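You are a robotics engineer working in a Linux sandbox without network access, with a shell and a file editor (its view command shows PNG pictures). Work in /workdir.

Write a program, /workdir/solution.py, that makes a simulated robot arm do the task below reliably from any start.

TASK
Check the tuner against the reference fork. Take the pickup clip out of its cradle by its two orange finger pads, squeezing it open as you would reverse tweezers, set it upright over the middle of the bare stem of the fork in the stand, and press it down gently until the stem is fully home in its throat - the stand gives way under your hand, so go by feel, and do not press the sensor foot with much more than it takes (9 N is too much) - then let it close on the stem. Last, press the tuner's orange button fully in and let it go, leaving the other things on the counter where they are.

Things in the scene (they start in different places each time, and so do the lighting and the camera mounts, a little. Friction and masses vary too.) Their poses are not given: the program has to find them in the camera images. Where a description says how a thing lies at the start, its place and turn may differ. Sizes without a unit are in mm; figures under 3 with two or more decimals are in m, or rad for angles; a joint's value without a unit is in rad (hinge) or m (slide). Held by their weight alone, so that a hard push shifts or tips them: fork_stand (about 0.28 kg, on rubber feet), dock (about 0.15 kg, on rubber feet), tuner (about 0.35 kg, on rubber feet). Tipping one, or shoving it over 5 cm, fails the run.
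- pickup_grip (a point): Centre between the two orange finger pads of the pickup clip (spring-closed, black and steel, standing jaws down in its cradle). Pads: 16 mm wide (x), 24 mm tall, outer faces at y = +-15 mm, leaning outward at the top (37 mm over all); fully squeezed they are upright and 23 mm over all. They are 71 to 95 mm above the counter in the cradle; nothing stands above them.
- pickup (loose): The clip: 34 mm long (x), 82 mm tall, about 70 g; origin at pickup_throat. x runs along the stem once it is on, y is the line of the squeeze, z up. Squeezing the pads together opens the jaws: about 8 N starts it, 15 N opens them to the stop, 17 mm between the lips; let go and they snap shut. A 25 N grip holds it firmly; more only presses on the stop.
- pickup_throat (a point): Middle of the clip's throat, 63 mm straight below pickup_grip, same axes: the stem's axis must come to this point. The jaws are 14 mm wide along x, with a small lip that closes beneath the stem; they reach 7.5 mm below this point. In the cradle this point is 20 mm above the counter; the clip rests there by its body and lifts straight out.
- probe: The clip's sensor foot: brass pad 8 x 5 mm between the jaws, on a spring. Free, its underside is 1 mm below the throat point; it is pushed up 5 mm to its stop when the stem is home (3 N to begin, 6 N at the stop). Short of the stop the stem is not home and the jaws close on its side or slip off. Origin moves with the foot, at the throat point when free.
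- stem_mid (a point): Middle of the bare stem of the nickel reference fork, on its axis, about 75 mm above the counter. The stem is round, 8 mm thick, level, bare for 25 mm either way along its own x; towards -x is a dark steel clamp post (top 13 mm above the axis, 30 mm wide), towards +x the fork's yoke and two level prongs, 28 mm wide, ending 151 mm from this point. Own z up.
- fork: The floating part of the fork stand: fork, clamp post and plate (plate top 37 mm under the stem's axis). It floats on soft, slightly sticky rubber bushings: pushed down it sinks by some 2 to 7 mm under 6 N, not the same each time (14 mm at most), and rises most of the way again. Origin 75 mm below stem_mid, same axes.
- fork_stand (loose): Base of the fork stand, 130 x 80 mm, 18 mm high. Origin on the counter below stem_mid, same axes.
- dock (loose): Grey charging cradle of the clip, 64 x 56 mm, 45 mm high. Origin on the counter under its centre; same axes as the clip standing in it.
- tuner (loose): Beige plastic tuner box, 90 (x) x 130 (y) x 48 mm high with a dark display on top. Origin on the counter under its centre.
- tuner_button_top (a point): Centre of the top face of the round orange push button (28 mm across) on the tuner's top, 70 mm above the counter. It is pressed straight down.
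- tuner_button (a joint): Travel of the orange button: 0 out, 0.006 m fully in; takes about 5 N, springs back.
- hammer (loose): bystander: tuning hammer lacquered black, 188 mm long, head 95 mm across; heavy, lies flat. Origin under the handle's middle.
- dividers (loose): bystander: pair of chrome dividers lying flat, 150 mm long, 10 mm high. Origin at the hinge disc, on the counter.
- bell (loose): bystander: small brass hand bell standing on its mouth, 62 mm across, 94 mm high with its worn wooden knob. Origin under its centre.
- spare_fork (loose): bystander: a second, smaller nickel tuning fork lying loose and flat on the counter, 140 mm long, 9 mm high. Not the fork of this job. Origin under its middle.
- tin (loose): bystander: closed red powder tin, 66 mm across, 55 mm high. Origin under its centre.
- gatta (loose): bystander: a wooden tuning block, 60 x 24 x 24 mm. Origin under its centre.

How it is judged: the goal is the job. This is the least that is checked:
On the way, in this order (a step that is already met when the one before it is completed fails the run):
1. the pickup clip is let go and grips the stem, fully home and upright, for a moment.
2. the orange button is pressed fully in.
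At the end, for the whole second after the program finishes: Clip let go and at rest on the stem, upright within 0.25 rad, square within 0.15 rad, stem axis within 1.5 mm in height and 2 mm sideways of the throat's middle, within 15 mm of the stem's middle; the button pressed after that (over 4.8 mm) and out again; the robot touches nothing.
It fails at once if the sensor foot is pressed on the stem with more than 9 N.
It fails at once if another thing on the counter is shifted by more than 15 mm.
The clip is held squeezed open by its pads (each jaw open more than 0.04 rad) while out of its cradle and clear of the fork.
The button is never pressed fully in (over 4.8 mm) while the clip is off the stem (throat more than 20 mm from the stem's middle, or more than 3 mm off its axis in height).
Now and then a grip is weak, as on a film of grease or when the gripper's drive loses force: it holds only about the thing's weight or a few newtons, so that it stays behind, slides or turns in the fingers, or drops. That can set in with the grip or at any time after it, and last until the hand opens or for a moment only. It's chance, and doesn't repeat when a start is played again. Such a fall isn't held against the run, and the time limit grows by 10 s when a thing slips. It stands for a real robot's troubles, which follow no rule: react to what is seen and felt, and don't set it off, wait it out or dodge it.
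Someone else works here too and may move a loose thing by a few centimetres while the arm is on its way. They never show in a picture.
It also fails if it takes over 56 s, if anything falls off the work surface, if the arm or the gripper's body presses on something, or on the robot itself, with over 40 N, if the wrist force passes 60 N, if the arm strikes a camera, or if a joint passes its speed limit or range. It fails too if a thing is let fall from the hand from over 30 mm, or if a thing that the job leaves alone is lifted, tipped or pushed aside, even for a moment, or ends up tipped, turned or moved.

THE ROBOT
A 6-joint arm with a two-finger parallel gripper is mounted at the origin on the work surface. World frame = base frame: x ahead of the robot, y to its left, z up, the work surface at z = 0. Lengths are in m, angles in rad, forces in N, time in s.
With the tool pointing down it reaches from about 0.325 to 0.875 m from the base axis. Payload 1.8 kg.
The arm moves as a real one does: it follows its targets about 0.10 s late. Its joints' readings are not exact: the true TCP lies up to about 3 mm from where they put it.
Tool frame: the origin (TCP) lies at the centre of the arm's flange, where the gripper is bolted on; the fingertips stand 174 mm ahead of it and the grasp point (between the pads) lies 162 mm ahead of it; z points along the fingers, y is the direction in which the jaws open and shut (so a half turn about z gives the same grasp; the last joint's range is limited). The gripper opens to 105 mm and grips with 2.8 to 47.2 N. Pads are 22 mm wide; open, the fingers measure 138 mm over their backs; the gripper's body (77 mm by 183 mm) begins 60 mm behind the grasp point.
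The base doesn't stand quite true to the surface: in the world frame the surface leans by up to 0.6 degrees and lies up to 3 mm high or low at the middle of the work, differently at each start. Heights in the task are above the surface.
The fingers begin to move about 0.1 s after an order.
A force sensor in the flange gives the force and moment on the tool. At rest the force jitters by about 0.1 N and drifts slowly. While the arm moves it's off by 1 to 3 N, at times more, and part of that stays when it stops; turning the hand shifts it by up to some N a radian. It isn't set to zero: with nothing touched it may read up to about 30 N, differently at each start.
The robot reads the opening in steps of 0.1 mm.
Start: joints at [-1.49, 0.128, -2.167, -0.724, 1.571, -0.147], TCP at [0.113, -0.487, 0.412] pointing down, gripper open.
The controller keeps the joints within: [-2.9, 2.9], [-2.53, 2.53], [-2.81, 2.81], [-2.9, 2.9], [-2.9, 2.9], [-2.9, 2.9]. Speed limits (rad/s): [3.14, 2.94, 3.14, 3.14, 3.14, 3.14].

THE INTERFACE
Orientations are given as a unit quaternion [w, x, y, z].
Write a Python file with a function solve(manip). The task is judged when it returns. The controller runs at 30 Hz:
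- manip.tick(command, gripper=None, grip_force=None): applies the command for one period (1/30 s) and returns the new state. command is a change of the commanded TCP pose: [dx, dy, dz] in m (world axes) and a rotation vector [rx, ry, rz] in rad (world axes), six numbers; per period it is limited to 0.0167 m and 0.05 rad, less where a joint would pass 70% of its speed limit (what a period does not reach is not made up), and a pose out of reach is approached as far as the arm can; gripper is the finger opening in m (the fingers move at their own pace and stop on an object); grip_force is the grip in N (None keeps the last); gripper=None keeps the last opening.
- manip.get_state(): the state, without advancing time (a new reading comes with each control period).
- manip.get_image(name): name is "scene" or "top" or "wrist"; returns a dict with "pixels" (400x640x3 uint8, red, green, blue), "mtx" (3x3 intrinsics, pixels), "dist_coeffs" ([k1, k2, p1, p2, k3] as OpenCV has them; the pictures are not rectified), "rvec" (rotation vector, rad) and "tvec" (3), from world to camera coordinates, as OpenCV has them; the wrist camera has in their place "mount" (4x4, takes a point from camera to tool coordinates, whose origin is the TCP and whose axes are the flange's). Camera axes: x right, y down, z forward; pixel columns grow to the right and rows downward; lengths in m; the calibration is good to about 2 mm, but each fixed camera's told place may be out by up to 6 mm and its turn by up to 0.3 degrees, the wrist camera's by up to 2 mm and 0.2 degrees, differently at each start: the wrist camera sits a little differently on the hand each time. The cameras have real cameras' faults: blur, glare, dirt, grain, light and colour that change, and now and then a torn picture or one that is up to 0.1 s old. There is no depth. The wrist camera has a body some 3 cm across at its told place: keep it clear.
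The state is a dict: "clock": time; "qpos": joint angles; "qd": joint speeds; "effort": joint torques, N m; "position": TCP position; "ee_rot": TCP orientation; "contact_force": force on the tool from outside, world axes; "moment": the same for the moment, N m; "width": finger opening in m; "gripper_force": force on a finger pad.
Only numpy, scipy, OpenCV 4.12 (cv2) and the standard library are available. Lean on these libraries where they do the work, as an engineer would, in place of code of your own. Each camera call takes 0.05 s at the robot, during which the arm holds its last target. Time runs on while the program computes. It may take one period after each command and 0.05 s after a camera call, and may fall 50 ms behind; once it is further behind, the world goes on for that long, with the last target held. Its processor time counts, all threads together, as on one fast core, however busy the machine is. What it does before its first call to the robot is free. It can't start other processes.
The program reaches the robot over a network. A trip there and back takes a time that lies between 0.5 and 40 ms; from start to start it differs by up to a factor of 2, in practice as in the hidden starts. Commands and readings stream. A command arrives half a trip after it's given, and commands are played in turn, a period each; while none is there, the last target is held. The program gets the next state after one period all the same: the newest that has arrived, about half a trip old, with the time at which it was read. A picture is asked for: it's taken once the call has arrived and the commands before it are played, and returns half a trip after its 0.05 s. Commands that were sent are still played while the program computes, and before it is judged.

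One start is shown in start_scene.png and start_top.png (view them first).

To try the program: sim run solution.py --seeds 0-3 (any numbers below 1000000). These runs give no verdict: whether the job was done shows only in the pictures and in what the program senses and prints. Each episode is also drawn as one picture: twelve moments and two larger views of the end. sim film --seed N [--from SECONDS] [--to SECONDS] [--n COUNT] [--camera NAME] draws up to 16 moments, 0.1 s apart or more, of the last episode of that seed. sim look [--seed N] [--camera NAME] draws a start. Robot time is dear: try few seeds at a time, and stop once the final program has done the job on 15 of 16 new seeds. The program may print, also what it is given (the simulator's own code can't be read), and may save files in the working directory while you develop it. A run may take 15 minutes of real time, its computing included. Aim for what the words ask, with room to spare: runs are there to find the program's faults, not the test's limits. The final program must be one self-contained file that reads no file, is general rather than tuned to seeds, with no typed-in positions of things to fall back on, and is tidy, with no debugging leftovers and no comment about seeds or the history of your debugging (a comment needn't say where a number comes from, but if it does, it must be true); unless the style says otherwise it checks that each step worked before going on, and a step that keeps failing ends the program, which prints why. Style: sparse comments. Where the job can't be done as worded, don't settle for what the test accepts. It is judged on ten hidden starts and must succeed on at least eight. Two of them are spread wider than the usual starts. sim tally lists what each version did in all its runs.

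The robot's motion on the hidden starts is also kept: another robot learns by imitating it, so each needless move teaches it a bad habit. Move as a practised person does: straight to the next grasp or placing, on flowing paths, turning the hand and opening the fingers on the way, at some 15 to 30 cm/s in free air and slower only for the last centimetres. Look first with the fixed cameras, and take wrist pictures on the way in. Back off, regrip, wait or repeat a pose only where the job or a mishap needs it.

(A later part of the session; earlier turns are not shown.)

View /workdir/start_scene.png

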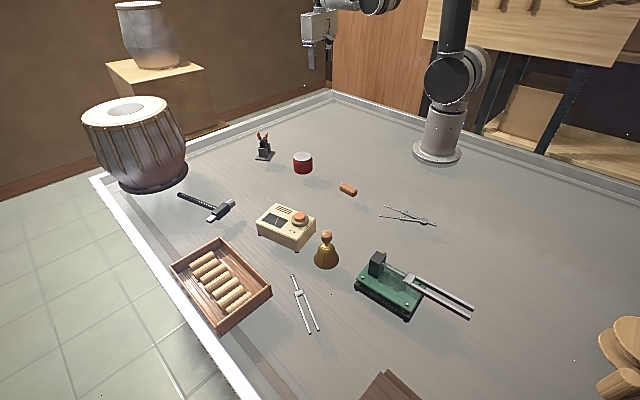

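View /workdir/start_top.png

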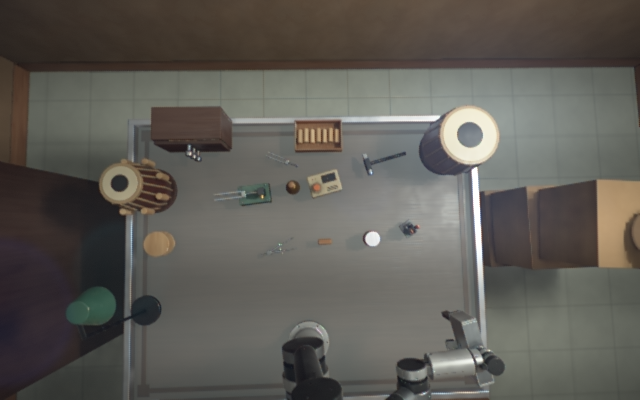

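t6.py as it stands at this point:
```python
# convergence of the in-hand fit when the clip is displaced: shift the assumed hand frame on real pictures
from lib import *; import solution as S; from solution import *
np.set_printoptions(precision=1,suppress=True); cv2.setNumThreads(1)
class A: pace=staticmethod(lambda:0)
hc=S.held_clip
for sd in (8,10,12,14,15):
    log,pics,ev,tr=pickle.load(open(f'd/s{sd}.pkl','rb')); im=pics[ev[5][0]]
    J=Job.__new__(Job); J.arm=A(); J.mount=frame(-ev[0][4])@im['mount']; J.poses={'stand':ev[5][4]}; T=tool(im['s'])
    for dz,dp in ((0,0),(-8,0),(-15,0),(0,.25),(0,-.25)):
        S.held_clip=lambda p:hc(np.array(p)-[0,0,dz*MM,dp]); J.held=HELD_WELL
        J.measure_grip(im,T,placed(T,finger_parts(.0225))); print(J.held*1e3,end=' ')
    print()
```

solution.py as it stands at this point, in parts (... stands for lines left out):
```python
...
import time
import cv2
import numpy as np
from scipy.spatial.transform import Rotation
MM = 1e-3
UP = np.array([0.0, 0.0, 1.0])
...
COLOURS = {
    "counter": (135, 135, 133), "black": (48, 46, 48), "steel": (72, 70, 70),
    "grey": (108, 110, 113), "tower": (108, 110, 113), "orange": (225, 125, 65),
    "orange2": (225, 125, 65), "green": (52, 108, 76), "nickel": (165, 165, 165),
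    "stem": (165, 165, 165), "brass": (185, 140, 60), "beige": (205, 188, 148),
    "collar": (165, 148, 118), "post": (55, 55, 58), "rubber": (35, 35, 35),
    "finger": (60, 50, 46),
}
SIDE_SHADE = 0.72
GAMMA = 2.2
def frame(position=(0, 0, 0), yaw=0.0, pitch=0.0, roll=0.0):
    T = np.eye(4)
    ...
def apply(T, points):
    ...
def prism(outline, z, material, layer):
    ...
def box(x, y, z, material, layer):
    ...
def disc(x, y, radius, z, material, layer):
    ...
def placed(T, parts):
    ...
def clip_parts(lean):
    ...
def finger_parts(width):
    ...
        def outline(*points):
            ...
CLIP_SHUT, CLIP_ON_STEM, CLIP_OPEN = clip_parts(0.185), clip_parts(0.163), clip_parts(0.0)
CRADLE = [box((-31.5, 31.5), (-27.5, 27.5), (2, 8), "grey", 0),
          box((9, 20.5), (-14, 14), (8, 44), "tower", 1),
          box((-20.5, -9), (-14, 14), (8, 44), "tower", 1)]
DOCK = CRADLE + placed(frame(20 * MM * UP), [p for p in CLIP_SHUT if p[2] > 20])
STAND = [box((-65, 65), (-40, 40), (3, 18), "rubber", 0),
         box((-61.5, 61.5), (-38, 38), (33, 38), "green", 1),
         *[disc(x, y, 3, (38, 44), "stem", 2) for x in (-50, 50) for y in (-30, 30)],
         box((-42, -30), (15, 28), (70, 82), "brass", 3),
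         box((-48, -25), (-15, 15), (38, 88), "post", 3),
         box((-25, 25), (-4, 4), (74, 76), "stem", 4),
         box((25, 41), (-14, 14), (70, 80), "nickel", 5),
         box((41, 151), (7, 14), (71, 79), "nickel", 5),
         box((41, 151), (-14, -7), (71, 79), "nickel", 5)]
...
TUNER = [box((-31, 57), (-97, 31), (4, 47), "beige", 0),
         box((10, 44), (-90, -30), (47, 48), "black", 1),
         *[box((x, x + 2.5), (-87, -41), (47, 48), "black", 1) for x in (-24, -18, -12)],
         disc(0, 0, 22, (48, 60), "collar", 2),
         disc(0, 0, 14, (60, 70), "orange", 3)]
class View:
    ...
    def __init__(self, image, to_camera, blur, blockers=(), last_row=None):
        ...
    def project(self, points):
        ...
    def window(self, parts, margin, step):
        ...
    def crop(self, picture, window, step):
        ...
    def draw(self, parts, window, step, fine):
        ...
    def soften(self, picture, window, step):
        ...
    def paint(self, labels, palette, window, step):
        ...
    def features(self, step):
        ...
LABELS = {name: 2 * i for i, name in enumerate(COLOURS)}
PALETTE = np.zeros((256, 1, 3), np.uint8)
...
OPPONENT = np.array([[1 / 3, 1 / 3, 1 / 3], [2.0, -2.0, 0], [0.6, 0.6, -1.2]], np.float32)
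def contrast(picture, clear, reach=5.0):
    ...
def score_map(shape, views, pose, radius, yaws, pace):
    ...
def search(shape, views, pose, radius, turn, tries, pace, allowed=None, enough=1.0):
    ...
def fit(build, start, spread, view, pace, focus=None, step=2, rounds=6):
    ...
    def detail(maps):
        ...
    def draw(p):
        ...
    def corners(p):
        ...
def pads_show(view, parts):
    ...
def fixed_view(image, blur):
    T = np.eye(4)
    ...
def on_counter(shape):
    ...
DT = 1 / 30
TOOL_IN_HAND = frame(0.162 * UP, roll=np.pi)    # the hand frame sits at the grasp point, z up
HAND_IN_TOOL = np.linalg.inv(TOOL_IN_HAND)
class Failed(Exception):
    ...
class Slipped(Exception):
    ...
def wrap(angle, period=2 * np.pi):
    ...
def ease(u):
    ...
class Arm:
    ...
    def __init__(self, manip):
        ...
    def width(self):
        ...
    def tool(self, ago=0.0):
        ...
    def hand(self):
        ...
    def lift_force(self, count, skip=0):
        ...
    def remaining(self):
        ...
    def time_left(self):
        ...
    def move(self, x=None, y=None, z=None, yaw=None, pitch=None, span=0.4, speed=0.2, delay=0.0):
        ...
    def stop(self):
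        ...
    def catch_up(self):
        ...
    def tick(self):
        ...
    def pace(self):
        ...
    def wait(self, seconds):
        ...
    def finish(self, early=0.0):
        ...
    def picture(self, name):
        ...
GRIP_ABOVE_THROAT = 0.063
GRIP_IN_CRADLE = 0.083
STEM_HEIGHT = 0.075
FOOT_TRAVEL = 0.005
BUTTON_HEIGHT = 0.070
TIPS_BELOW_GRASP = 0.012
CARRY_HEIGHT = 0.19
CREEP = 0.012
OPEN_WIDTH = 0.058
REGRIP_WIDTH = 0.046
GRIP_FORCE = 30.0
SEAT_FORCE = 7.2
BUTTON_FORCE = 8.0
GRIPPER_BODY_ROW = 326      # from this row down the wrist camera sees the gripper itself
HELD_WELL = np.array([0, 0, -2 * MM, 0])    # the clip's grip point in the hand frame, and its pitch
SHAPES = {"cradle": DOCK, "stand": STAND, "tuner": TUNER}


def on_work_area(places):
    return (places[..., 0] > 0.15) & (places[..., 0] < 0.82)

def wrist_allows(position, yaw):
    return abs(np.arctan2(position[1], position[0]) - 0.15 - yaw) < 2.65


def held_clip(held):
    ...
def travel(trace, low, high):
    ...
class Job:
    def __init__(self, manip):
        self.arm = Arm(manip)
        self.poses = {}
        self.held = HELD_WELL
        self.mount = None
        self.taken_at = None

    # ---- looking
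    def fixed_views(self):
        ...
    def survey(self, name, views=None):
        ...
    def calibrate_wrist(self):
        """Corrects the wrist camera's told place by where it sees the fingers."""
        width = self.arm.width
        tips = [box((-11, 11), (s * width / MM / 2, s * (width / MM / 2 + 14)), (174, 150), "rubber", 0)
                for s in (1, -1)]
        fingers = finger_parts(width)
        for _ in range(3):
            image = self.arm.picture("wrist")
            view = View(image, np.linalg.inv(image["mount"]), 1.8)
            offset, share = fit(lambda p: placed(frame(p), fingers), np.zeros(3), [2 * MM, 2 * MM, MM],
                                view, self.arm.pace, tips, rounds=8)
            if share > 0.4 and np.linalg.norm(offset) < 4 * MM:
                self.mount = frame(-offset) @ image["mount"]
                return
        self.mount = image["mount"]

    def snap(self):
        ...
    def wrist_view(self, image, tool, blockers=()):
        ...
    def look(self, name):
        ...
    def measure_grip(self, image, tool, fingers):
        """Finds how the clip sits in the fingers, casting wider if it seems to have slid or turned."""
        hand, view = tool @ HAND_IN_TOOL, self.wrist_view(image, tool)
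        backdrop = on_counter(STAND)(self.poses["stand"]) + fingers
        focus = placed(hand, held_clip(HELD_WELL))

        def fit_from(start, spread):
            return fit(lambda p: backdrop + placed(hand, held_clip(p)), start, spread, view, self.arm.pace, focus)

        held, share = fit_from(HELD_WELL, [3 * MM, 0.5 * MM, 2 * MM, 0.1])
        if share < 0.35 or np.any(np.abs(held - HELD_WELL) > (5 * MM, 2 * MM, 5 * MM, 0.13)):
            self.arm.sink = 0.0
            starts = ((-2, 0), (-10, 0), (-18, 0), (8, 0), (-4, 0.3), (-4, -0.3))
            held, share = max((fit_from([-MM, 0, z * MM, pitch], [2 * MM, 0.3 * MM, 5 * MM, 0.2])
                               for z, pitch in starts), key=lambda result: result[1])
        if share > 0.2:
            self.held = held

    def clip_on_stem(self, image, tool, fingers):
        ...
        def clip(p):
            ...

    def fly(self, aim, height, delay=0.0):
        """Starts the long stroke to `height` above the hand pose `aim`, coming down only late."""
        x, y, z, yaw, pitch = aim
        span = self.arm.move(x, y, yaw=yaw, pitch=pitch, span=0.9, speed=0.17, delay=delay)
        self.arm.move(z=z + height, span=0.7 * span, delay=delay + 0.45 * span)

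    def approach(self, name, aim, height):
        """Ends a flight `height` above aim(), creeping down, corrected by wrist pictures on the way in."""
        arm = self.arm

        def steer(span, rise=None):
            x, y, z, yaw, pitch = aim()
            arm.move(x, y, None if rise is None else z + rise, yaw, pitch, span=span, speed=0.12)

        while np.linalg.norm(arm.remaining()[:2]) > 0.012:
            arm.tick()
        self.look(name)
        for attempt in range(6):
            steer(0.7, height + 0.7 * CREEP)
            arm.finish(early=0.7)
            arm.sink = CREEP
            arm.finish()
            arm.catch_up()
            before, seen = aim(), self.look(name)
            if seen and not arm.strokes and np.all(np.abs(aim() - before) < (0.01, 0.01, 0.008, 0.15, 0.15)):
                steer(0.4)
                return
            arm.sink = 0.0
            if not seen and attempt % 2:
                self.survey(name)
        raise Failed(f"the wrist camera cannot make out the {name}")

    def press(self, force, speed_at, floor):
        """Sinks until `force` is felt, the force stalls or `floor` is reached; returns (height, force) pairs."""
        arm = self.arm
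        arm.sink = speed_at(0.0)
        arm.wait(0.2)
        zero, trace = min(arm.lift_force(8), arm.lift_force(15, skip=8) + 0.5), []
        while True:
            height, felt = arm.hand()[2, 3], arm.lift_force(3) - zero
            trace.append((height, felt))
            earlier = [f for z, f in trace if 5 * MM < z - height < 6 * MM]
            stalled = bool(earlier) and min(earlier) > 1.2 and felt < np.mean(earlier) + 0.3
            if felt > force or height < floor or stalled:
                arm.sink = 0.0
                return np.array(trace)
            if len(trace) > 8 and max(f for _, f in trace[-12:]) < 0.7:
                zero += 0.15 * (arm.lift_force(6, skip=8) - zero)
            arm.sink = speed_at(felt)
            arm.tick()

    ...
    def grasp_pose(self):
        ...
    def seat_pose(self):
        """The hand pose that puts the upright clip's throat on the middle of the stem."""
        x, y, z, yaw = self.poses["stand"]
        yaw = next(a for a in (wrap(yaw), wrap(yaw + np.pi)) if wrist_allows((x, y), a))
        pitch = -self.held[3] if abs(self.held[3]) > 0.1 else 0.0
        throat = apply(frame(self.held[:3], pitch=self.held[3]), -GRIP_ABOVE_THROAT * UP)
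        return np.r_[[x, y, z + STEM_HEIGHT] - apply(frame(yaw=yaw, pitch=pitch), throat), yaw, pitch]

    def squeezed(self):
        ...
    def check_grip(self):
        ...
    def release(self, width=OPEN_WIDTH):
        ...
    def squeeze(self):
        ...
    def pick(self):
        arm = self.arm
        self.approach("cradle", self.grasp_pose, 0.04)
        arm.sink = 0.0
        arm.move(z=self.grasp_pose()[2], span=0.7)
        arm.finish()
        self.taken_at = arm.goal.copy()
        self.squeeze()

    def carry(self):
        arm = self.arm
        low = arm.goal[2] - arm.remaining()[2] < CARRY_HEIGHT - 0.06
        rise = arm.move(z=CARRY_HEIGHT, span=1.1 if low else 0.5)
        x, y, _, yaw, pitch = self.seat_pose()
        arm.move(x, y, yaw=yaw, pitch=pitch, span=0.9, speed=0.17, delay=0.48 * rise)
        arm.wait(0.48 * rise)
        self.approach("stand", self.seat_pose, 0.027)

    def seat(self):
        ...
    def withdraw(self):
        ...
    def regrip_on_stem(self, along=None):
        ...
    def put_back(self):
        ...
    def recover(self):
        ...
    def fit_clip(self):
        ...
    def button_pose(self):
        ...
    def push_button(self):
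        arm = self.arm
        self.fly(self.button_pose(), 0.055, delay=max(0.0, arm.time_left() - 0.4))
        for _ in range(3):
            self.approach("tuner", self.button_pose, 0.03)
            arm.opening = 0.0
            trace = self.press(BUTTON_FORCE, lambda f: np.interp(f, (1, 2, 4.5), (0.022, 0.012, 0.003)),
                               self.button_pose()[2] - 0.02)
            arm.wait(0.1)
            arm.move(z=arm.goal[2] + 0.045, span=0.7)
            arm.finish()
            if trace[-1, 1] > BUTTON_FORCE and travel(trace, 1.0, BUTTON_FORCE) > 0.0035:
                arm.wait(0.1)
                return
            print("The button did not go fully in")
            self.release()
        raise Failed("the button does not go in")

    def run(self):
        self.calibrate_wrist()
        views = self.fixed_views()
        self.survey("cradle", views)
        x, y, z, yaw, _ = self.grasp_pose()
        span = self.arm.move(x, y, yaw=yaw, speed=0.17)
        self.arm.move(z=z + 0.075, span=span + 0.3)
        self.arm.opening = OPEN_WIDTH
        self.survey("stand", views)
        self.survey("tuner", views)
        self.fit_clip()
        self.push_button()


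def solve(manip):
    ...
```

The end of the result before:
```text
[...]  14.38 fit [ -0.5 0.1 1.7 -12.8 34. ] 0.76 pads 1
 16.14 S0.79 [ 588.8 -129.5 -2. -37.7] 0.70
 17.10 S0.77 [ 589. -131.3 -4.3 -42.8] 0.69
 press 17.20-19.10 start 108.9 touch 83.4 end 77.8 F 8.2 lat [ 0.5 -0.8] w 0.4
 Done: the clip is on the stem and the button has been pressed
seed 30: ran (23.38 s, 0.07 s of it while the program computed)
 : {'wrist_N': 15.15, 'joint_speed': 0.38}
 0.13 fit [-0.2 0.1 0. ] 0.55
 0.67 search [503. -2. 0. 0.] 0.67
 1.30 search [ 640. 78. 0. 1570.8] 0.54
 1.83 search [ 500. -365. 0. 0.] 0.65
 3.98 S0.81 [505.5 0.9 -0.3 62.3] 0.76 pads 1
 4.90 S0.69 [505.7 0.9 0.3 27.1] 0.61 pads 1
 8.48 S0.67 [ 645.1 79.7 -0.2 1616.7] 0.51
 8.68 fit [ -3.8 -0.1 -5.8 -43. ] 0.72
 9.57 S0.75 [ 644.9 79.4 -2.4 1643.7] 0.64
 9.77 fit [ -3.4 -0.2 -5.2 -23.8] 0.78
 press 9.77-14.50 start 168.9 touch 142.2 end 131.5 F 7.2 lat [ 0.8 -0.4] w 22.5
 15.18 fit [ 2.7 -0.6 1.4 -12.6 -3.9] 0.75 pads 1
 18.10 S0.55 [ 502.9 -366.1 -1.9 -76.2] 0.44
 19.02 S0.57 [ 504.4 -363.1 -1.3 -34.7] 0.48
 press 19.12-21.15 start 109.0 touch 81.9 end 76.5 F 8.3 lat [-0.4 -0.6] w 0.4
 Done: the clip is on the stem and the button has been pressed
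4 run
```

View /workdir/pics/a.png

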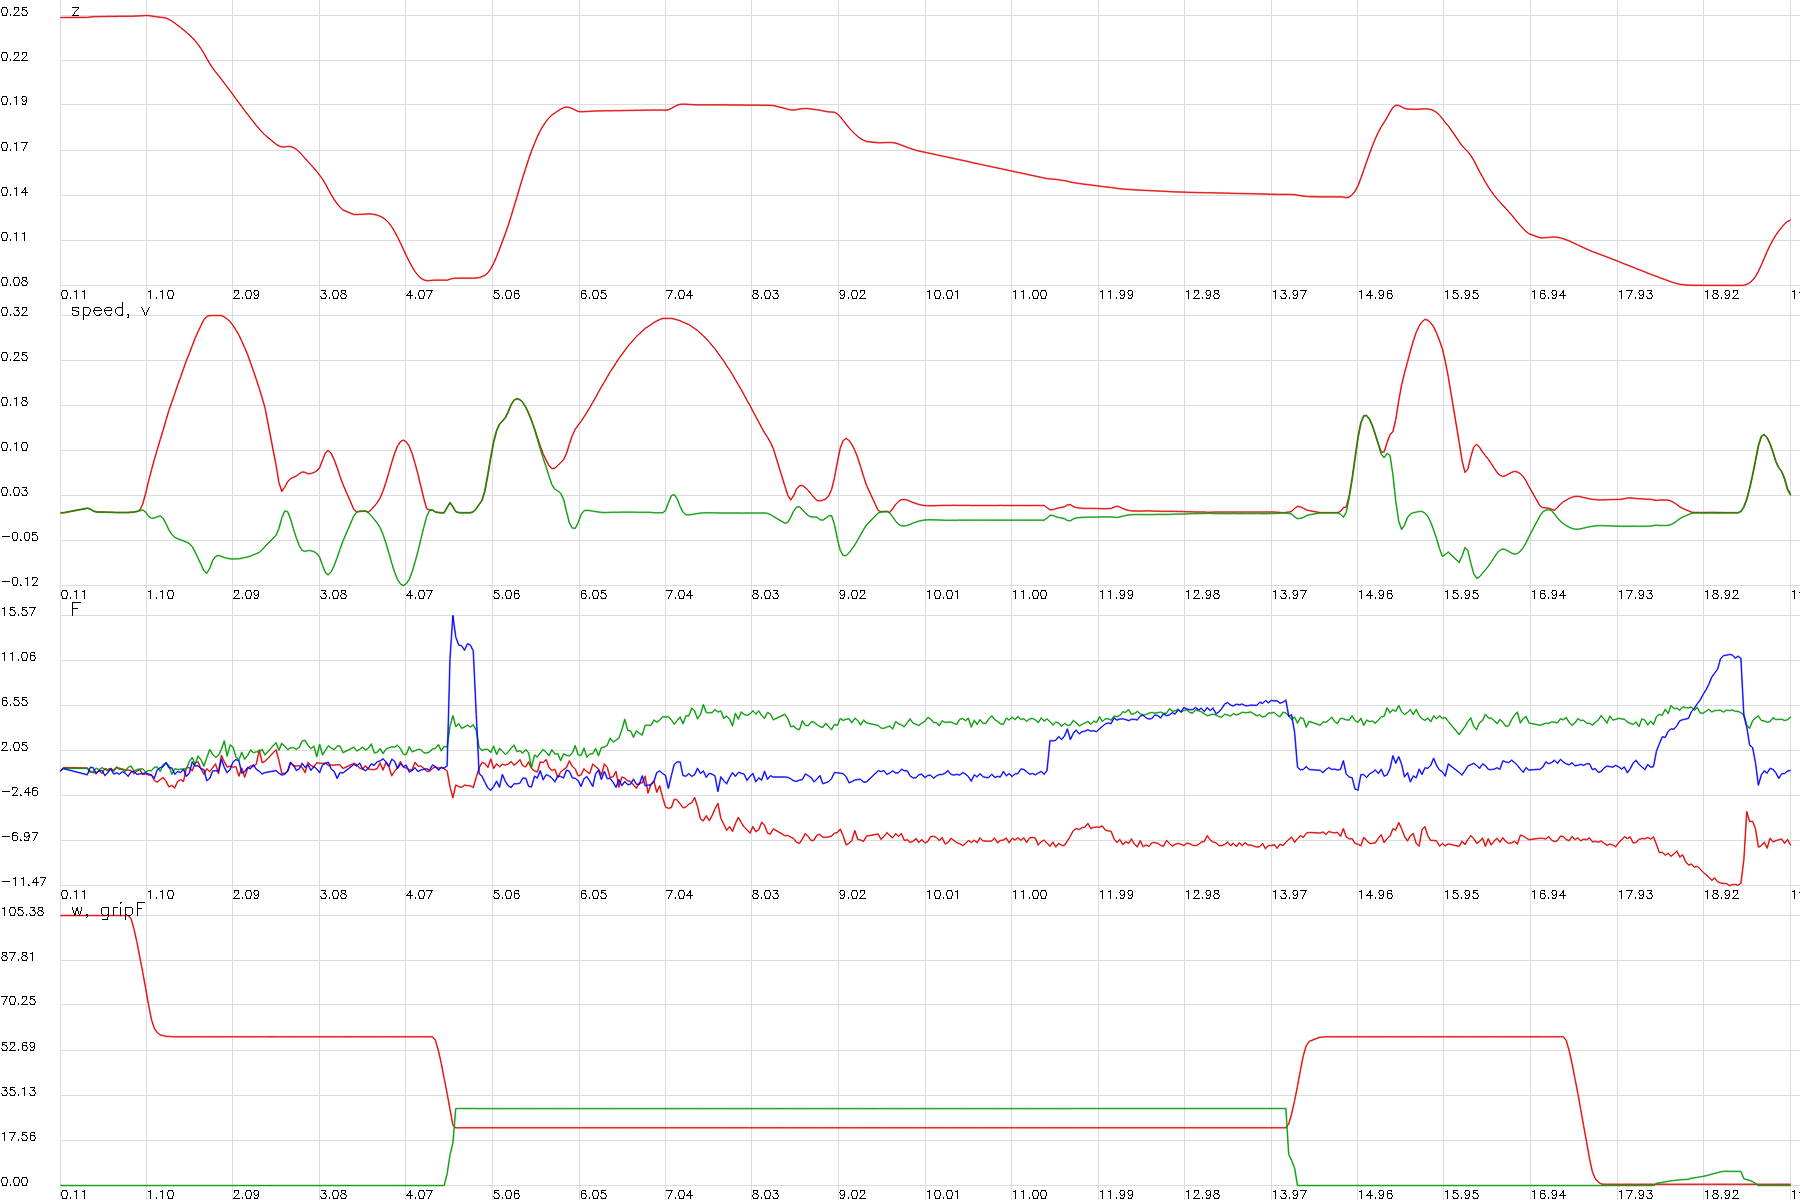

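```bash
cd /workdir; python3 - <<'E'
s=open('solution.py').read()
def R(a,b):
    global s
    assert s.count(a)==1,a
    s=s.replace(a,b)
R('if share > 0.4 and np.linalg.norm(offset)','if share > 0.25 and np.linalg.norm(offset)')
R('''np.any(np.abs(held - HELD_WELL) > (5 * MM, 2 * MM, 5 * MM, 0.13))''','''np.any(np.abs(held - HELD_WELL) > (3 * MM, 2 * MM, 5 * MM, 0.09))''')
R('fit_from([-MM, 0, z * MM, pitch], [2 * MM,','fit_from([HELD_WELL[0], 0, z * MM, pitch], [MM,')
R('np.array([0, 0, -2 * MM, 0])    #','np.array([-2, 0, -2, 0]) * MM    #')
R('skip=8) + 0.5)','skip=8) + 1.0)')
R('def approach(self, name, aim, height):','def approach(self, name, aim, height, creep):')
R('height + 0.7 * CREEP','height + 0.7 * creep'); R('arm.sink = CREEP','arm.sink = creep')
R('self.grasp_pose, 0.04)','self.grasp_pose, 0.047, 0.03)'); R('self.seat_pose, 0.027)','self.seat_pose, 0.027, CREEP)'); R('self.button_pose, 0.03)','self.button_pose, 0.032, 0.022)')
R('''        arm.sink = 0.0
        arm.move(z=self.grasp_pose()[2], span=0.7)
''','''        arm.move(z=self.grasp_pose()[2] + 0.3 * arm.sink, span=0.7)
        arm.wait(0.27)
        arm.sink = 0.0
''')
R('''        yaw = next(a for a in (wrap(yaw), wrap(yaw + np.pi)) if wrist_allows((x, y), a))
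''','''        yaw = self.stem_yaw + wrap(yaw - self.stem_yaw, np.pi)
''')
R('''        self.survey("tuner", views)
''','''        x, y, _, yaw = self.poses["stand"]
        self.stem_yaw = yaw if wrist_allows((x, y), yaw) else wrap(yaw + np.pi)
        self.survey("tuner", views)
''')
R('''        self.taken_at = None
''','''        self.taken_at = None
        self.stem_yaw = None
''')
R('- yaw) < 2.65','- yaw) < 2.6')
R('self.fly(self.button_pose(), 0.055','self.fly(self.button_pose(), 0.06')
R('z=z + 0.075, span=span + 0.3','z=z + 0.085, span=span + 0.3')
open('solution.py','w').write(s)
E
sed -n '/^# -* arm/,$p' solution.py; OMP_NUM_THREADS=1 python3 t6.py
```

```text
# ---------------------------------------------------------------- arm

DT = 1 / 30
TOOL_IN_HAND = frame(0.162 * UP, roll=np.pi)    # the hand frame sits at the grasp point, z up
HAND_IN_TOOL = np.linalg.inv(TOOL_IN_HAND)


class Failed(Exception):
    """The job cannot go on."""


class Slipped(Exception):
    """The clip is no longer held as it should be."""


def wrap(angle, period=2 * np.pi):
    return (angle + period / 2) % period - period / 2


def ease(u):
    u = min(max(u, 0.0), 1.0)
    return u ** 3 * (10 - 15 * u + 6 * u * u)


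class Arm:
    """Streams the hand's (x, y, z, yaw, pitch) as a sum of overlapping minimum-jerk strokes."""

    def __init__(self, manip):
        self.manip = manip
        self.states = [manip.get_state()]
        self.sent = self.tool()
        hand = self.hand()
        self.goal = np.r_[hand[:3, 3], np.arctan2(hand[1, 0], hand[0, 0]), 0.0]
        self.strokes = []
        self.sink = self.sinking = 0.0
        self.opening = self.grip = None
        self.guard = None
        self.ticked = time.process_time()

    @property
    def width(self):
        return self.states[-1]["width"]

    def tool(self, ago=0.0):
        """The measured tool pose, now or a moment ago."""
        last, earlier = self.states[-1], self.states[-2:][0]
        u = min(1.0, ago / max(last["clock"] - earlier["clock"], DT))
        turns = Rotation.from_quat([last["ee_rot"], earlier["ee_rot"]], scalar_first=True)
        T = frame((1 - u) * last["position"] + u * earlier["position"])
        T[:3, :3] = turns.mean([1 - u, u]).as_matrix()
        return T

    def hand(self):
        return self.tool() @ HAND_IN_TOOL

    def lift_force(self, count, skip=0):
        recent = self.states[-count - skip:len(self.states) - skip]
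        return float(np.mean([s["contact_force"][2] for s in recent]))

    def remaining(self):
        return sum((s["change"] * (1 - ease(s["age"] / s["span"])) for s in self.strokes), np.zeros(5))

    def time_left(self):
        return max((s["span"] - s["age"] for s in self.strokes), default=0.0)

    def move(self, x=None, y=None, z=None, yaw=None, pitch=None, span=0.4, speed=0.2, delay=0.0):
        """Starts a stroke on top of those under way and returns its duration."""
        goal = np.array([g if v is None else v for v, g in zip((x, y, z, yaw, pitch), self.goal)])
        change = goal - self.goal
        span = max(span, np.linalg.norm(change[:3]) / speed, np.linalg.norm(change[3:]) / 0.7)
        self.strokes.append({"change": change, "span": span, "age": -delay})
        self.goal = goal
        return span

    def stop(self):
        """Eases to a stop, dropping what is left of the strokes."""
        speed = sum((s["change"] * (ease((s["age"] + DT) / s["span"]) - ease(s["age"] / s["span"])) / DT
                     for s in self.strokes), np.zeros(5))
        span = 0.6
        change = speed * span / 1.875
        self.goal = self.goal - self.remaining() + change / 2
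        self.strokes = [{"change": change, "span": span, "age": span / 2}]
        self.sink, self.guard = 0.0, None
        self.finish()

    def catch_up(self):
        """Makes up for commands that the controller cut short; for use when the hand is slow."""
        error = self.tool()[:3, 3] - self.sent[:3, 3]
        if np.linalg.norm(error[:2]) > 5 * MM:
            self.sent[:2, 3] += error[:2]
            self.strokes.append({"change": np.r_[-error[:2], 0, 0, 0], "span": 0.6, "age": 0.0})

    def tick(self):
        for stroke in self.strokes:
            stroke["age"] += DT
        self.strokes = [s for s in self.strokes if s["age"] < s["span"]]
        self.sinking += np.clip(self.sink - self.sinking, -0.2 * DT, 0.1 * DT)
        self.goal[2] -= self.sinking * DT
        now = self.goal - self.remaining()
        tool = frame(now[:3], now[3], now[4]) @ TOOL_IN_HAND
        shift = tool[:3, 3] - self.sent[:3, 3]
        turn = Rotation.from_matrix(tool[:3, :3] @ self.sent[:3, :3].T).as_rotvec()
        shift *= min(1.0, 0.015 / (np.linalg.norm(shift) + 1e-12))
        turn *= min(1.0, 0.048 / (np.linalg.norm(turn) + 1e-12))
        self.sent[:3, 3] += shift
        self.sent[:3, :3] = Rotation.from_rotvec(turn).as_matrix() @ self.sent[:3, :3]
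        self.states.append(self.manip.tick(np.r_[shift, turn], gripper=self.opening, grip_force=self.grip))
        self.ticked = time.process_time()
        if self.guard:
            self.guard()

    def pace(self):
        """Keeps the commands flowing during a long computation."""
        if time.process_time() - self.ticked > 0.018:
            self.tick()

    def wait(self, seconds):
        for _ in range(round(seconds / DT)):
            self.tick()

    def finish(self, early=0.0):
        while self.time_left() > early:
            self.tick()

    def picture(self, name):
        image = self.manip.get_image(name)
        self.states.append(self.manip.get_state())
        self.ticked = time.process_time()
        return image


# ---------------------------------------------------------------- the job

GRIP_ABOVE_THROAT = 0.063
GRIP_IN_CRADLE = 0.083
STEM_HEIGHT = 0.075
FOOT_TRAVEL = 0.005
BUTTON_HEIGHT = 0.070
TIPS_BELOW_GRASP = 0.012
CARRY_HEIGHT = 0.19
CREEP = 0.012
OPEN_WIDTH = 0.058
REGRIP_WIDTH = 0.046
GRIP_FORCE = 30.0
SEAT_FORCE = 7.2
BUTTON_FORCE = 8.0
GRIPPER_BODY_ROW = 326      # from this row down the wrist camera sees the gripper itself
HELD_WELL = np.array([-2, 0, -2, 0]) * MM    # the clip's grip point in the hand frame, and its pitch
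SHAPES = {"cradle": DOCK, "stand": STAND, "tuner": TUNER}


def on_work_area(places):
    return (places[..., 0] > 0.15) & (places[..., 0] < 0.82)


def wrist_allows(position, yaw):
    return abs(np.arctan2(position[1], position[0]) - 0.15 - yaw) < 2.6


def held_clip(held):
    return placed(frame(held[:3], pitch=held[3]) @ frame(-GRIP_ABOVE_THROAT * UP), CLIP_OPEN)


def travel(trace, low, high):
    """How far the hand sank while the force rose from `low` to `high`."""
    heights = [trace[np.flatnonzero(np.r_[True, trace[1:, 1] < force])[-1], 0] for force in (low, high)]
    return heights[0] - heights[1]


class Job:
    def __init__(self, manip):
        self.arm = Arm(manip)
        self.poses = {}
        self.held = HELD_WELL
        self.mount = None
        self.taken_at = None
        self.stem_yaw = None

    # ---- looking

    def fixed_views(self):
        return [fixed_view(self.arm.picture("top"), 0.9), fixed_view(self.arm.picture("scene"), 0.7)]

    def survey(self, name, views=None):
        """Finds a thing anywhere on the counter with the fixed cameras."""
        turn, tries = (np.pi / 2, 20) if name == "cradle" else (np.pi, 4)
        for _ in range(3):
            pose, score = search(SHAPES[name], views or self.fixed_views(), np.array([0.53, 0, 0, 0]), 0.55,
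                                 turn, tries, self.arm.pace, on_work_area, enough=0.53)
            if score > 0.36:
                self.poses[name] = pose
                return
            views = None
        raise Failed(f"the fixed cameras do not show the {name}")

    def calibrate_wrist(self):
        """Corrects the wrist camera's told place by where it sees the fingers."""
        width = self.arm.width
        tips = [box((-11, 11), (s * width / MM / 2, s * (width / MM / 2 + 14)), (174, 150), "rubber", 0)
                for s in (1, -1)]
        fingers = finger_parts(width)
        for _ in range(3):
            image = self.arm.picture("wrist")
            view = View(image, np.linalg.inv(image["mount"]), 1.8)
            offset, share = fit(lambda p: placed(frame(p), fingers), np.zeros(3), [2 * MM, 2 * MM, MM],
                                view, self.arm.pace, tips, rounds=8)
            if share > 0.25 and np.linalg.norm(offset) < 4 * MM:
                self.mount = frame(-offset) @ image["mount"]
                return
        self.mount = image["mount"]

    def snap(self):
        """A wrist picture, with the tool's pose and the fingers' shapes at the time."""
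        image, tool = self.arm.picture("wrist"), self.arm.tool(ago=0.045)
        return image, tool, placed(tool, finger_parts(self.arm.width))

    def wrist_view(self, image, tool, blockers=()):
        return View(image, np.linalg.inv(tool @ self.mount), 1.8, blockers, GRIPPER_BODY_ROW)

    def look(self, name):
        """Updates a thing's pose from a wrist picture; returns whether it was seen."""
        image, tool, fingers = self.snap()
        clip = placed(tool @ HAND_IN_TOOL, held_clip(self.held)) if name == "stand" else []
        view = self.wrist_view(image, tool, fingers + clip)
        shape = SHAPES[name]
        pose, score = search(shape, [view], self.poses[name], 0.08, 0.5, 2, self.arm.pace)
        pose, share = fit(on_counter(shape), np.r_[pose[:2], 0, pose[3]], [0.01, 0.01, 0.002, 0.2], view,
                          self.arm.pace, step=2 if name == "cradle" else 3)
        if score < 0.4 or share < 0.2 or (name == "cradle" and not pads_show(view, on_counter(shape)(pose))):
            return False
        self.poses[name] = pose
        if name == "stand":
            self.measure_grip(image, tool, fingers)
        return True

    def measure_grip(self, image, tool, fingers):
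        """Finds how the clip sits in the fingers, casting wider if it seems to have slid or turned."""
        hand, view = tool @ HAND_IN_TOOL, self.wrist_view(image, tool)
        backdrop = on_counter(STAND)(self.poses["stand"]) + fingers
        focus = placed(hand, held_clip(HELD_WELL))

        def fit_from(start, spread):
            return fit(lambda p: backdrop + placed(hand, held_clip(p)), start, spread, view, self.arm.pace, focus)

        held, share = fit_from(HELD_WELL, [3 * MM, 0.5 * MM, 2 * MM, 0.1])
        if share < 0.35 or np.any(np.abs(held - HELD_WELL) > (3 * MM, 2 * MM, 5 * MM, 0.09)):
            self.arm.sink = 0.0
            starts = ((-2, 0), (-10, 0), (-18, 0), (8, 0), (-4, 0.3), (-4, -0.3))
            held, share = max((fit_from([HELD_WELL[0], 0, z * MM, pitch], [MM, 0.3 * MM, 5 * MM, 0.2])
                               for z, pitch in starts), key=lambda result: result[1])
        if share > 0.2:
            self.held = held

    def clip_on_stem(self, image, tool, fingers):
        """The clip's (x, y, z, roll, pitch) relative to the middle of the stem, None if it is not there."""
        view = self.wrist_view(image, tool, fingers)
        stand = on_counter(STAND)(self.poses["stand"])
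        stem = frame(self.poses["stand"][:3] + STEM_HEIGHT * UP, self.poses["stand"][3])

        def clip(p):
            return placed(stem @ frame(p[:3], pitch=p[4], roll=p[3]), CLIP_ON_STEM)

        for roll in (0, 0.2, -0.2, 0.4, -0.4):
            start = [0, 0, 0, roll, 0]
            pose, share = fit(lambda p: stand + clip(p), start, [4 * MM, 0.7 * MM, MM, 0.1, 0.05], view,
                              self.arm.pace, clip(start), rounds=8)
            if share > 0.15 and pads_show(view, clip(pose)):
                return pose
        return None

    # ---- moving

    def fly(self, aim, height, delay=0.0):
        """Starts the long stroke to `height` above the hand pose `aim`, coming down only late."""
        x, y, z, yaw, pitch = aim
        span = self.arm.move(x, y, yaw=yaw, pitch=pitch, span=0.9, speed=0.17, delay=delay)
        self.arm.move(z=z + height, span=0.7 * span, delay=delay + 0.45 * span)

    def approach(self, name, aim, height, creep):
        """Ends a flight `height` above aim(), creeping down, corrected by wrist pictures on the way in."""
        arm = self.arm

        def steer(span, rise=None):
            x, y, z, yaw, pitch = aim()
            arm.move(x, y, None if rise is None else z + rise, yaw, pitch, span=span, speed=0.12)

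        while np.linalg.norm(arm.remaining()[:2]) > 0.012:
            arm.tick()
        self.look(name)
        for attempt in range(6):
            steer(0.7, height + 0.7 * creep)
            arm.finish(early=0.7)
            arm.sink = creep
            arm.finish()
            arm.catch_up()
            before, seen = aim(), self.look(name)
            if seen and not arm.strokes and np.all(np.abs(aim() - before) < (0.01, 0.01, 0.008, 0.15, 0.15)):
                steer(0.4)
                return
            arm.sink = 0.0
            if not seen and attempt % 2:
                self.survey(name)
        raise Failed(f"the wrist camera cannot make out the {name}")

    def press(self, force, speed_at, floor):
        """Sinks until `force` is felt, the force stalls or `floor` is reached; returns (height, force) pairs."""
        arm = self.arm
        arm.sink = speed_at(0.0)
        arm.wait(0.2)
        zero, trace = min(arm.lift_force(8), arm.lift_force(15, skip=8) + 1.0), []
        while True:
            height, felt = arm.hand()[2, 3], arm.lift_force(3) - zero
            trace.append((height, felt))
            earlier = [f for z, f in trace if 5 * MM < z - height < 6 * MM]
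            stalled = bool(earlier) and min(earlier) > 1.2 and felt < np.mean(earlier) + 0.3
            if felt > force or height < floor or stalled:
                arm.sink = 0.0
                return np.array(trace)
            if len(trace) > 8 and max(f for _, f in trace[-12:]) < 0.7:
                zero += 0.15 * (arm.lift_force(6, skip=8) - zero)
            arm.sink = speed_at(felt)
            arm.tick()

    # ---- the clip

    def grasp_pose(self):
        x, y, z, yaw = self.poses["cradle"]
        return np.array([x, y, z + GRIP_IN_CRADLE - MM, yaw, 0.0])

    def seat_pose(self):
        """The hand pose that puts the upright clip's throat on the middle of the stem."""
        x, y, z, yaw = self.poses["stand"]
        yaw = self.stem_yaw + wrap(yaw - self.stem_yaw, np.pi)
        pitch = -self.held[3] if abs(self.held[3]) > 0.1 else 0.0
        throat = apply(frame(self.held[:3], pitch=self.held[3]), -GRIP_ABOVE_THROAT * UP)
        return np.r_[[x, y, z + STEM_HEIGHT] - apply(frame(yaw=yaw, pitch=pitch), throat), yaw, pitch]

    def squeezed(self):
        return 0.0205 < self.arm.width < 0.0255

    def check_grip(self):
        if not self.squeezed():
            self.arm.guard = None
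            raise Slipped(f"the fingers stand {self.arm.width / MM:.1f} mm apart")

    def release(self, width=OPEN_WIDTH):
        self.arm.guard, self.arm.opening = None, width
        for _ in range(30):
            self.arm.tick()
            if self.arm.width > width - 3 * MM:
                return
        raise Failed("the fingers do not open")

    def squeeze(self):
        arm = self.arm
        for attempt in range(3):
            if attempt:
                self.release(REGRIP_WIDTH)
            arm.opening, arm.grip = 0.0, GRIP_FORCE
            for _ in range(20):
                arm.tick()
                if self.squeezed() and arm.states[-1]["gripper_force"] > 0.6 * GRIP_FORCE:
                    self.held, arm.guard = HELD_WELL, self.check_grip
                    return
            if arm.width < 0.0205:
                break
        raise Slipped("the clip does not squeeze open")

    def pick(self):
        arm = self.arm
        self.approach("cradle", self.grasp_pose, 0.047, 0.03)
        arm.move(z=self.grasp_pose()[2] + 0.3 * arm.sink, span=0.7)
        arm.wait(0.27)
        arm.sink = 0.0
        arm.finish()
        self.taken_at = arm.goal.copy()
        self.squeeze()

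    def carry(self):
        arm = self.arm
        low = arm.goal[2] - arm.remaining()[2] < CARRY_HEIGHT - 0.06
        rise = arm.move(z=CARRY_HEIGHT, span=1.1 if low else 0.5)
        x, y, _, yaw, pitch = self.seat_pose()
        arm.move(x, y, yaw=yaw, pitch=pitch, span=0.9, speed=0.17, delay=0.48 * rise)
        arm.wait(0.48 * rise)
        self.approach("stand", self.seat_pose, 0.027, CREEP)

    def seat(self):
        """Presses the clip home by feel and lets it close; returns False if it met something hard instead."""
        trace = self.press(SEAT_FORCE, lambda f: np.clip(2.2 * (7.0 - f) * MM, 1.5 * MM, CREEP),
                           self.seat_pose()[2] - 0.018)
        if trace[-1, 1] <= SEAT_FORCE:
            raise Slipped("the clip slides up in the fingers")
        if travel(trace, 2.0, SEAT_FORCE) < FOOT_TRAVEL + 0.7 * MM:
            print("The clip stopped short of home")
            return False
        self.arm.wait(0.1)
        self.release()
        return True

    def withdraw(self):
        """Rises off the clip, checking on the way that it sits on the stem."""
        shot = self.snap()
        self.arm.move(z=CARRY_HEIGHT, span=0.9)
        pose = self.clip_on_stem(*shot)
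        if pose is None or abs(pose[0]) > 0.012 or np.hypot(*pose[3:]) > 0.2:
            raise Slipped("the clip does not sit upright on the stem")

    def regrip_on_stem(self, along=None):
        """Takes a fresh grip on the clip where it stands on the stem."""
        arm = self.arm
        x, y, z, yaw = self.poses["stand"]
        if along is None:
            self.release(REGRIP_WIDTH)
            x, y = arm.goal[:2]
        else:
            self.release(0.1)
            x, y = x + along * np.cos(yaw), y + along * np.sin(yaw)
        arm.move(x, y, z + STEM_HEIGHT + GRIP_ABOVE_THROAT + FOOT_TRAVEL - MM, span=0.3, speed=0.06)
        arm.finish()
        self.squeeze()

    def put_back(self):
        """Returns the weakly held clip to its cradle."""
        arm = self.arm
        x, y, z, yaw, _ = self.taken_at
        if np.linalg.norm(arm.goal[:2] - (x, y)) > 4 * MM:
            rise = arm.move(z=max(arm.goal[2], CARRY_HEIGHT - 0.01), speed=0.1)
            self.fly(self.taken_at, 0.065, delay=0.5 * rise)
        for along in np.array([0, 3, -3, 6, -6]) * MM:
            arm.move(x + along * np.cos(yaw), y + along * np.sin(yaw), yaw=yaw)
            arm.finish()
            trace = self.press(3.0, lambda f: 0.03 if arm.goal[2] > z + 0.015 else CREEP, z - 0.002)
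            if trace[-1, 0] < z + 0.022 or arm.width < 0.015:
                return
            arm.move(z=arm.goal[2] + 0.01, span=0.3)
            arm.finish(early=0.1)
        raise Failed("the clip will not go back into its cradle")

    def recover(self):
        """Deals with a slip; returns whether the clip is firmly in the hand afterwards."""
        arm = self.arm
        place = arm.hand()[:3, 3]
        from_seat = place - self.seat_pose()[:3]
        over_stem = np.linalg.norm(from_seat[:2]) < 0.015
        arm.stop()
        holding = arm.opening == 0 and arm.width > 0.015
        if holding and over_stem and from_seat[2] < FOOT_TRAVEL + MM:
            self.regrip_on_stem()
            return True
        if holding and self.squeezed():
            arm.guard = self.check_grip
            return True
        if holding:
            self.put_back()
        self.release()
        if not holding and np.linalg.norm(place[:2] - self.taken_at[:2]) > 0.03:
            pose = self.clip_on_stem(*self.snap()) if over_stem else None
            if pose is None:
                raise Failed("the clip has fallen and cannot be stood up again")
            self.regrip_on_stem(along=pose[0])
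            return True
        rise = arm.move(z=max(arm.goal[2], self.grasp_pose()[2] + 0.05), span=0.6)
        self.fly(self.grasp_pose(), 0.05, delay=0.4 * rise)
        arm.wait(0.7 * rise)
        return False

    def fit_clip(self):
        in_hand = slipped = False
        for _ in range(5):
            try:
                if slipped:
                    in_hand, slipped = self.recover(), False
                if not in_hand:
                    self.pick()
                    in_hand = True
                self.carry()
                if self.seat():
                    self.withdraw()
                    return
            except Slipped as reason:
                print(f"Slip at {self.arm.states[-1]['clock']:.1f} s: {reason}")
                slipped = True
        raise Failed("the clip could not be seated in five tries")

    # ---- the button

    def button_pose(self):
        """Over the button, turned no more than keeps the gripper's body off the clip."""
        x, y, z, _ = self.poses["tuner"]
        to_clip = self.poses["stand"][:3] - (x, y, 0)
        yaws = [self.arm.goal[3] + turn for turn in sorted(np.arange(-15, 16) / 10, key=abs)]
        yaws = [yaw for yaw in yaws if wrist_allows((x, y), yaw)]
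        gaps = [min(0.035, np.max(np.abs(apply(frame(yaw=-yaw), to_clip)[:2]) - (0.039, 0.092))) for yaw in yaws]
        return np.array([x, y, z + BUTTON_HEIGHT + TIPS_BELOW_GRASP, yaws[np.argmax(gaps)], 0.0])

    def push_button(self):
        arm = self.arm
        self.fly(self.button_pose(), 0.06, delay=max(0.0, arm.time_left() - 0.4))
        for _ in range(3):
            self.approach("tuner", self.button_pose, 0.032, 0.022)
            arm.opening = 0.0
            trace = self.press(BUTTON_FORCE, lambda f: np.interp(f, (1, 2, 4.5), (0.022, 0.012, 0.003)),
                               self.button_pose()[2] - 0.02)
            arm.wait(0.1)
            arm.move(z=arm.goal[2] + 0.045, span=0.7)
            arm.finish()
            if trace[-1, 1] > BUTTON_FORCE and travel(trace, 1.0, BUTTON_FORCE) > 0.0035:
                arm.wait(0.1)
                return
            print("The button did not go fully in")
            self.release()
        raise Failed("the button does not go in")

    def run(self):
        self.calibrate_wrist()
        views = self.fixed_views()
        self.survey("cradle", views)
        x, y, z, yaw, _ = self.grasp_pose()
        span = self.arm.move(x, y, yaw=yaw, speed=0.17)
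        self.arm.move(z=z + 0.085, span=span + 0.3)
        self.arm.opening = OPEN_WIDTH
        self.survey("stand", views)
        x, y, _, yaw = self.poses["stand"]
        self.stem_yaw = yaw if wrist_allows((x, y), yaw) else wrap(yaw + np.pi)
        self.survey("tuner", views)
        self.fit_clip()
        self.push_button()


def solve(manip):
    cv2.setNumThreads(1)
    job = Job(manip)
    try:
        job.run()
        print("Done: the clip is on the stem and the button has been pressed")
    except Failed as reason:
        job.arm.stop()
        print("Stopped:", reason)
[ -1.6  -0.2  -2.5 -17. ] [ -0.8  -0.1  -4.  -41.7] [-0.5 -0.2 -2.2 28.8] [ -1.7  -0.2  -2.8 240.1] [  -1.7   -0.2   -3.  -281.7] 
[-1.3 -0.1 -1.8 -5.1] [ 0.9  0.3 -4.3  3.5] [ -1.4  -0.1 -16.1  11.6] [ -1.5  -0.1  -2.1 236.1] [  -2.4   -0.2   -3.6 -275. ] 
[ -3.2  -1.1  -2.9 -56.6] [ -0.4  -0.7  -5.4 -23.8] [ -2.9  -0.9 -17.5 -46.2] [ -2.4  -0.8  -1.4 210. ] [  -2.5   -0.8   -1.7 -307.4] 
[ -2.7  -0.4  -2.6 -20.9] [ 0.6  0.1 -3.2  9.6] [ -2.4  -0.2 -17.1 -23.5] [ -2.4  -0.3  -2.1 227.2] [  -2.8   -0.3   -3.3 -304.5] 
[ -2.   -0.4  -3.4 -27.1] [ 0.4  0.  -4.7 47. ] [ -3.8   0.1   0.  -22.4] [ -2.7  -0.4  -4.9 230.6] [  -2.7   -0.4   -4.8 -266.1]
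```

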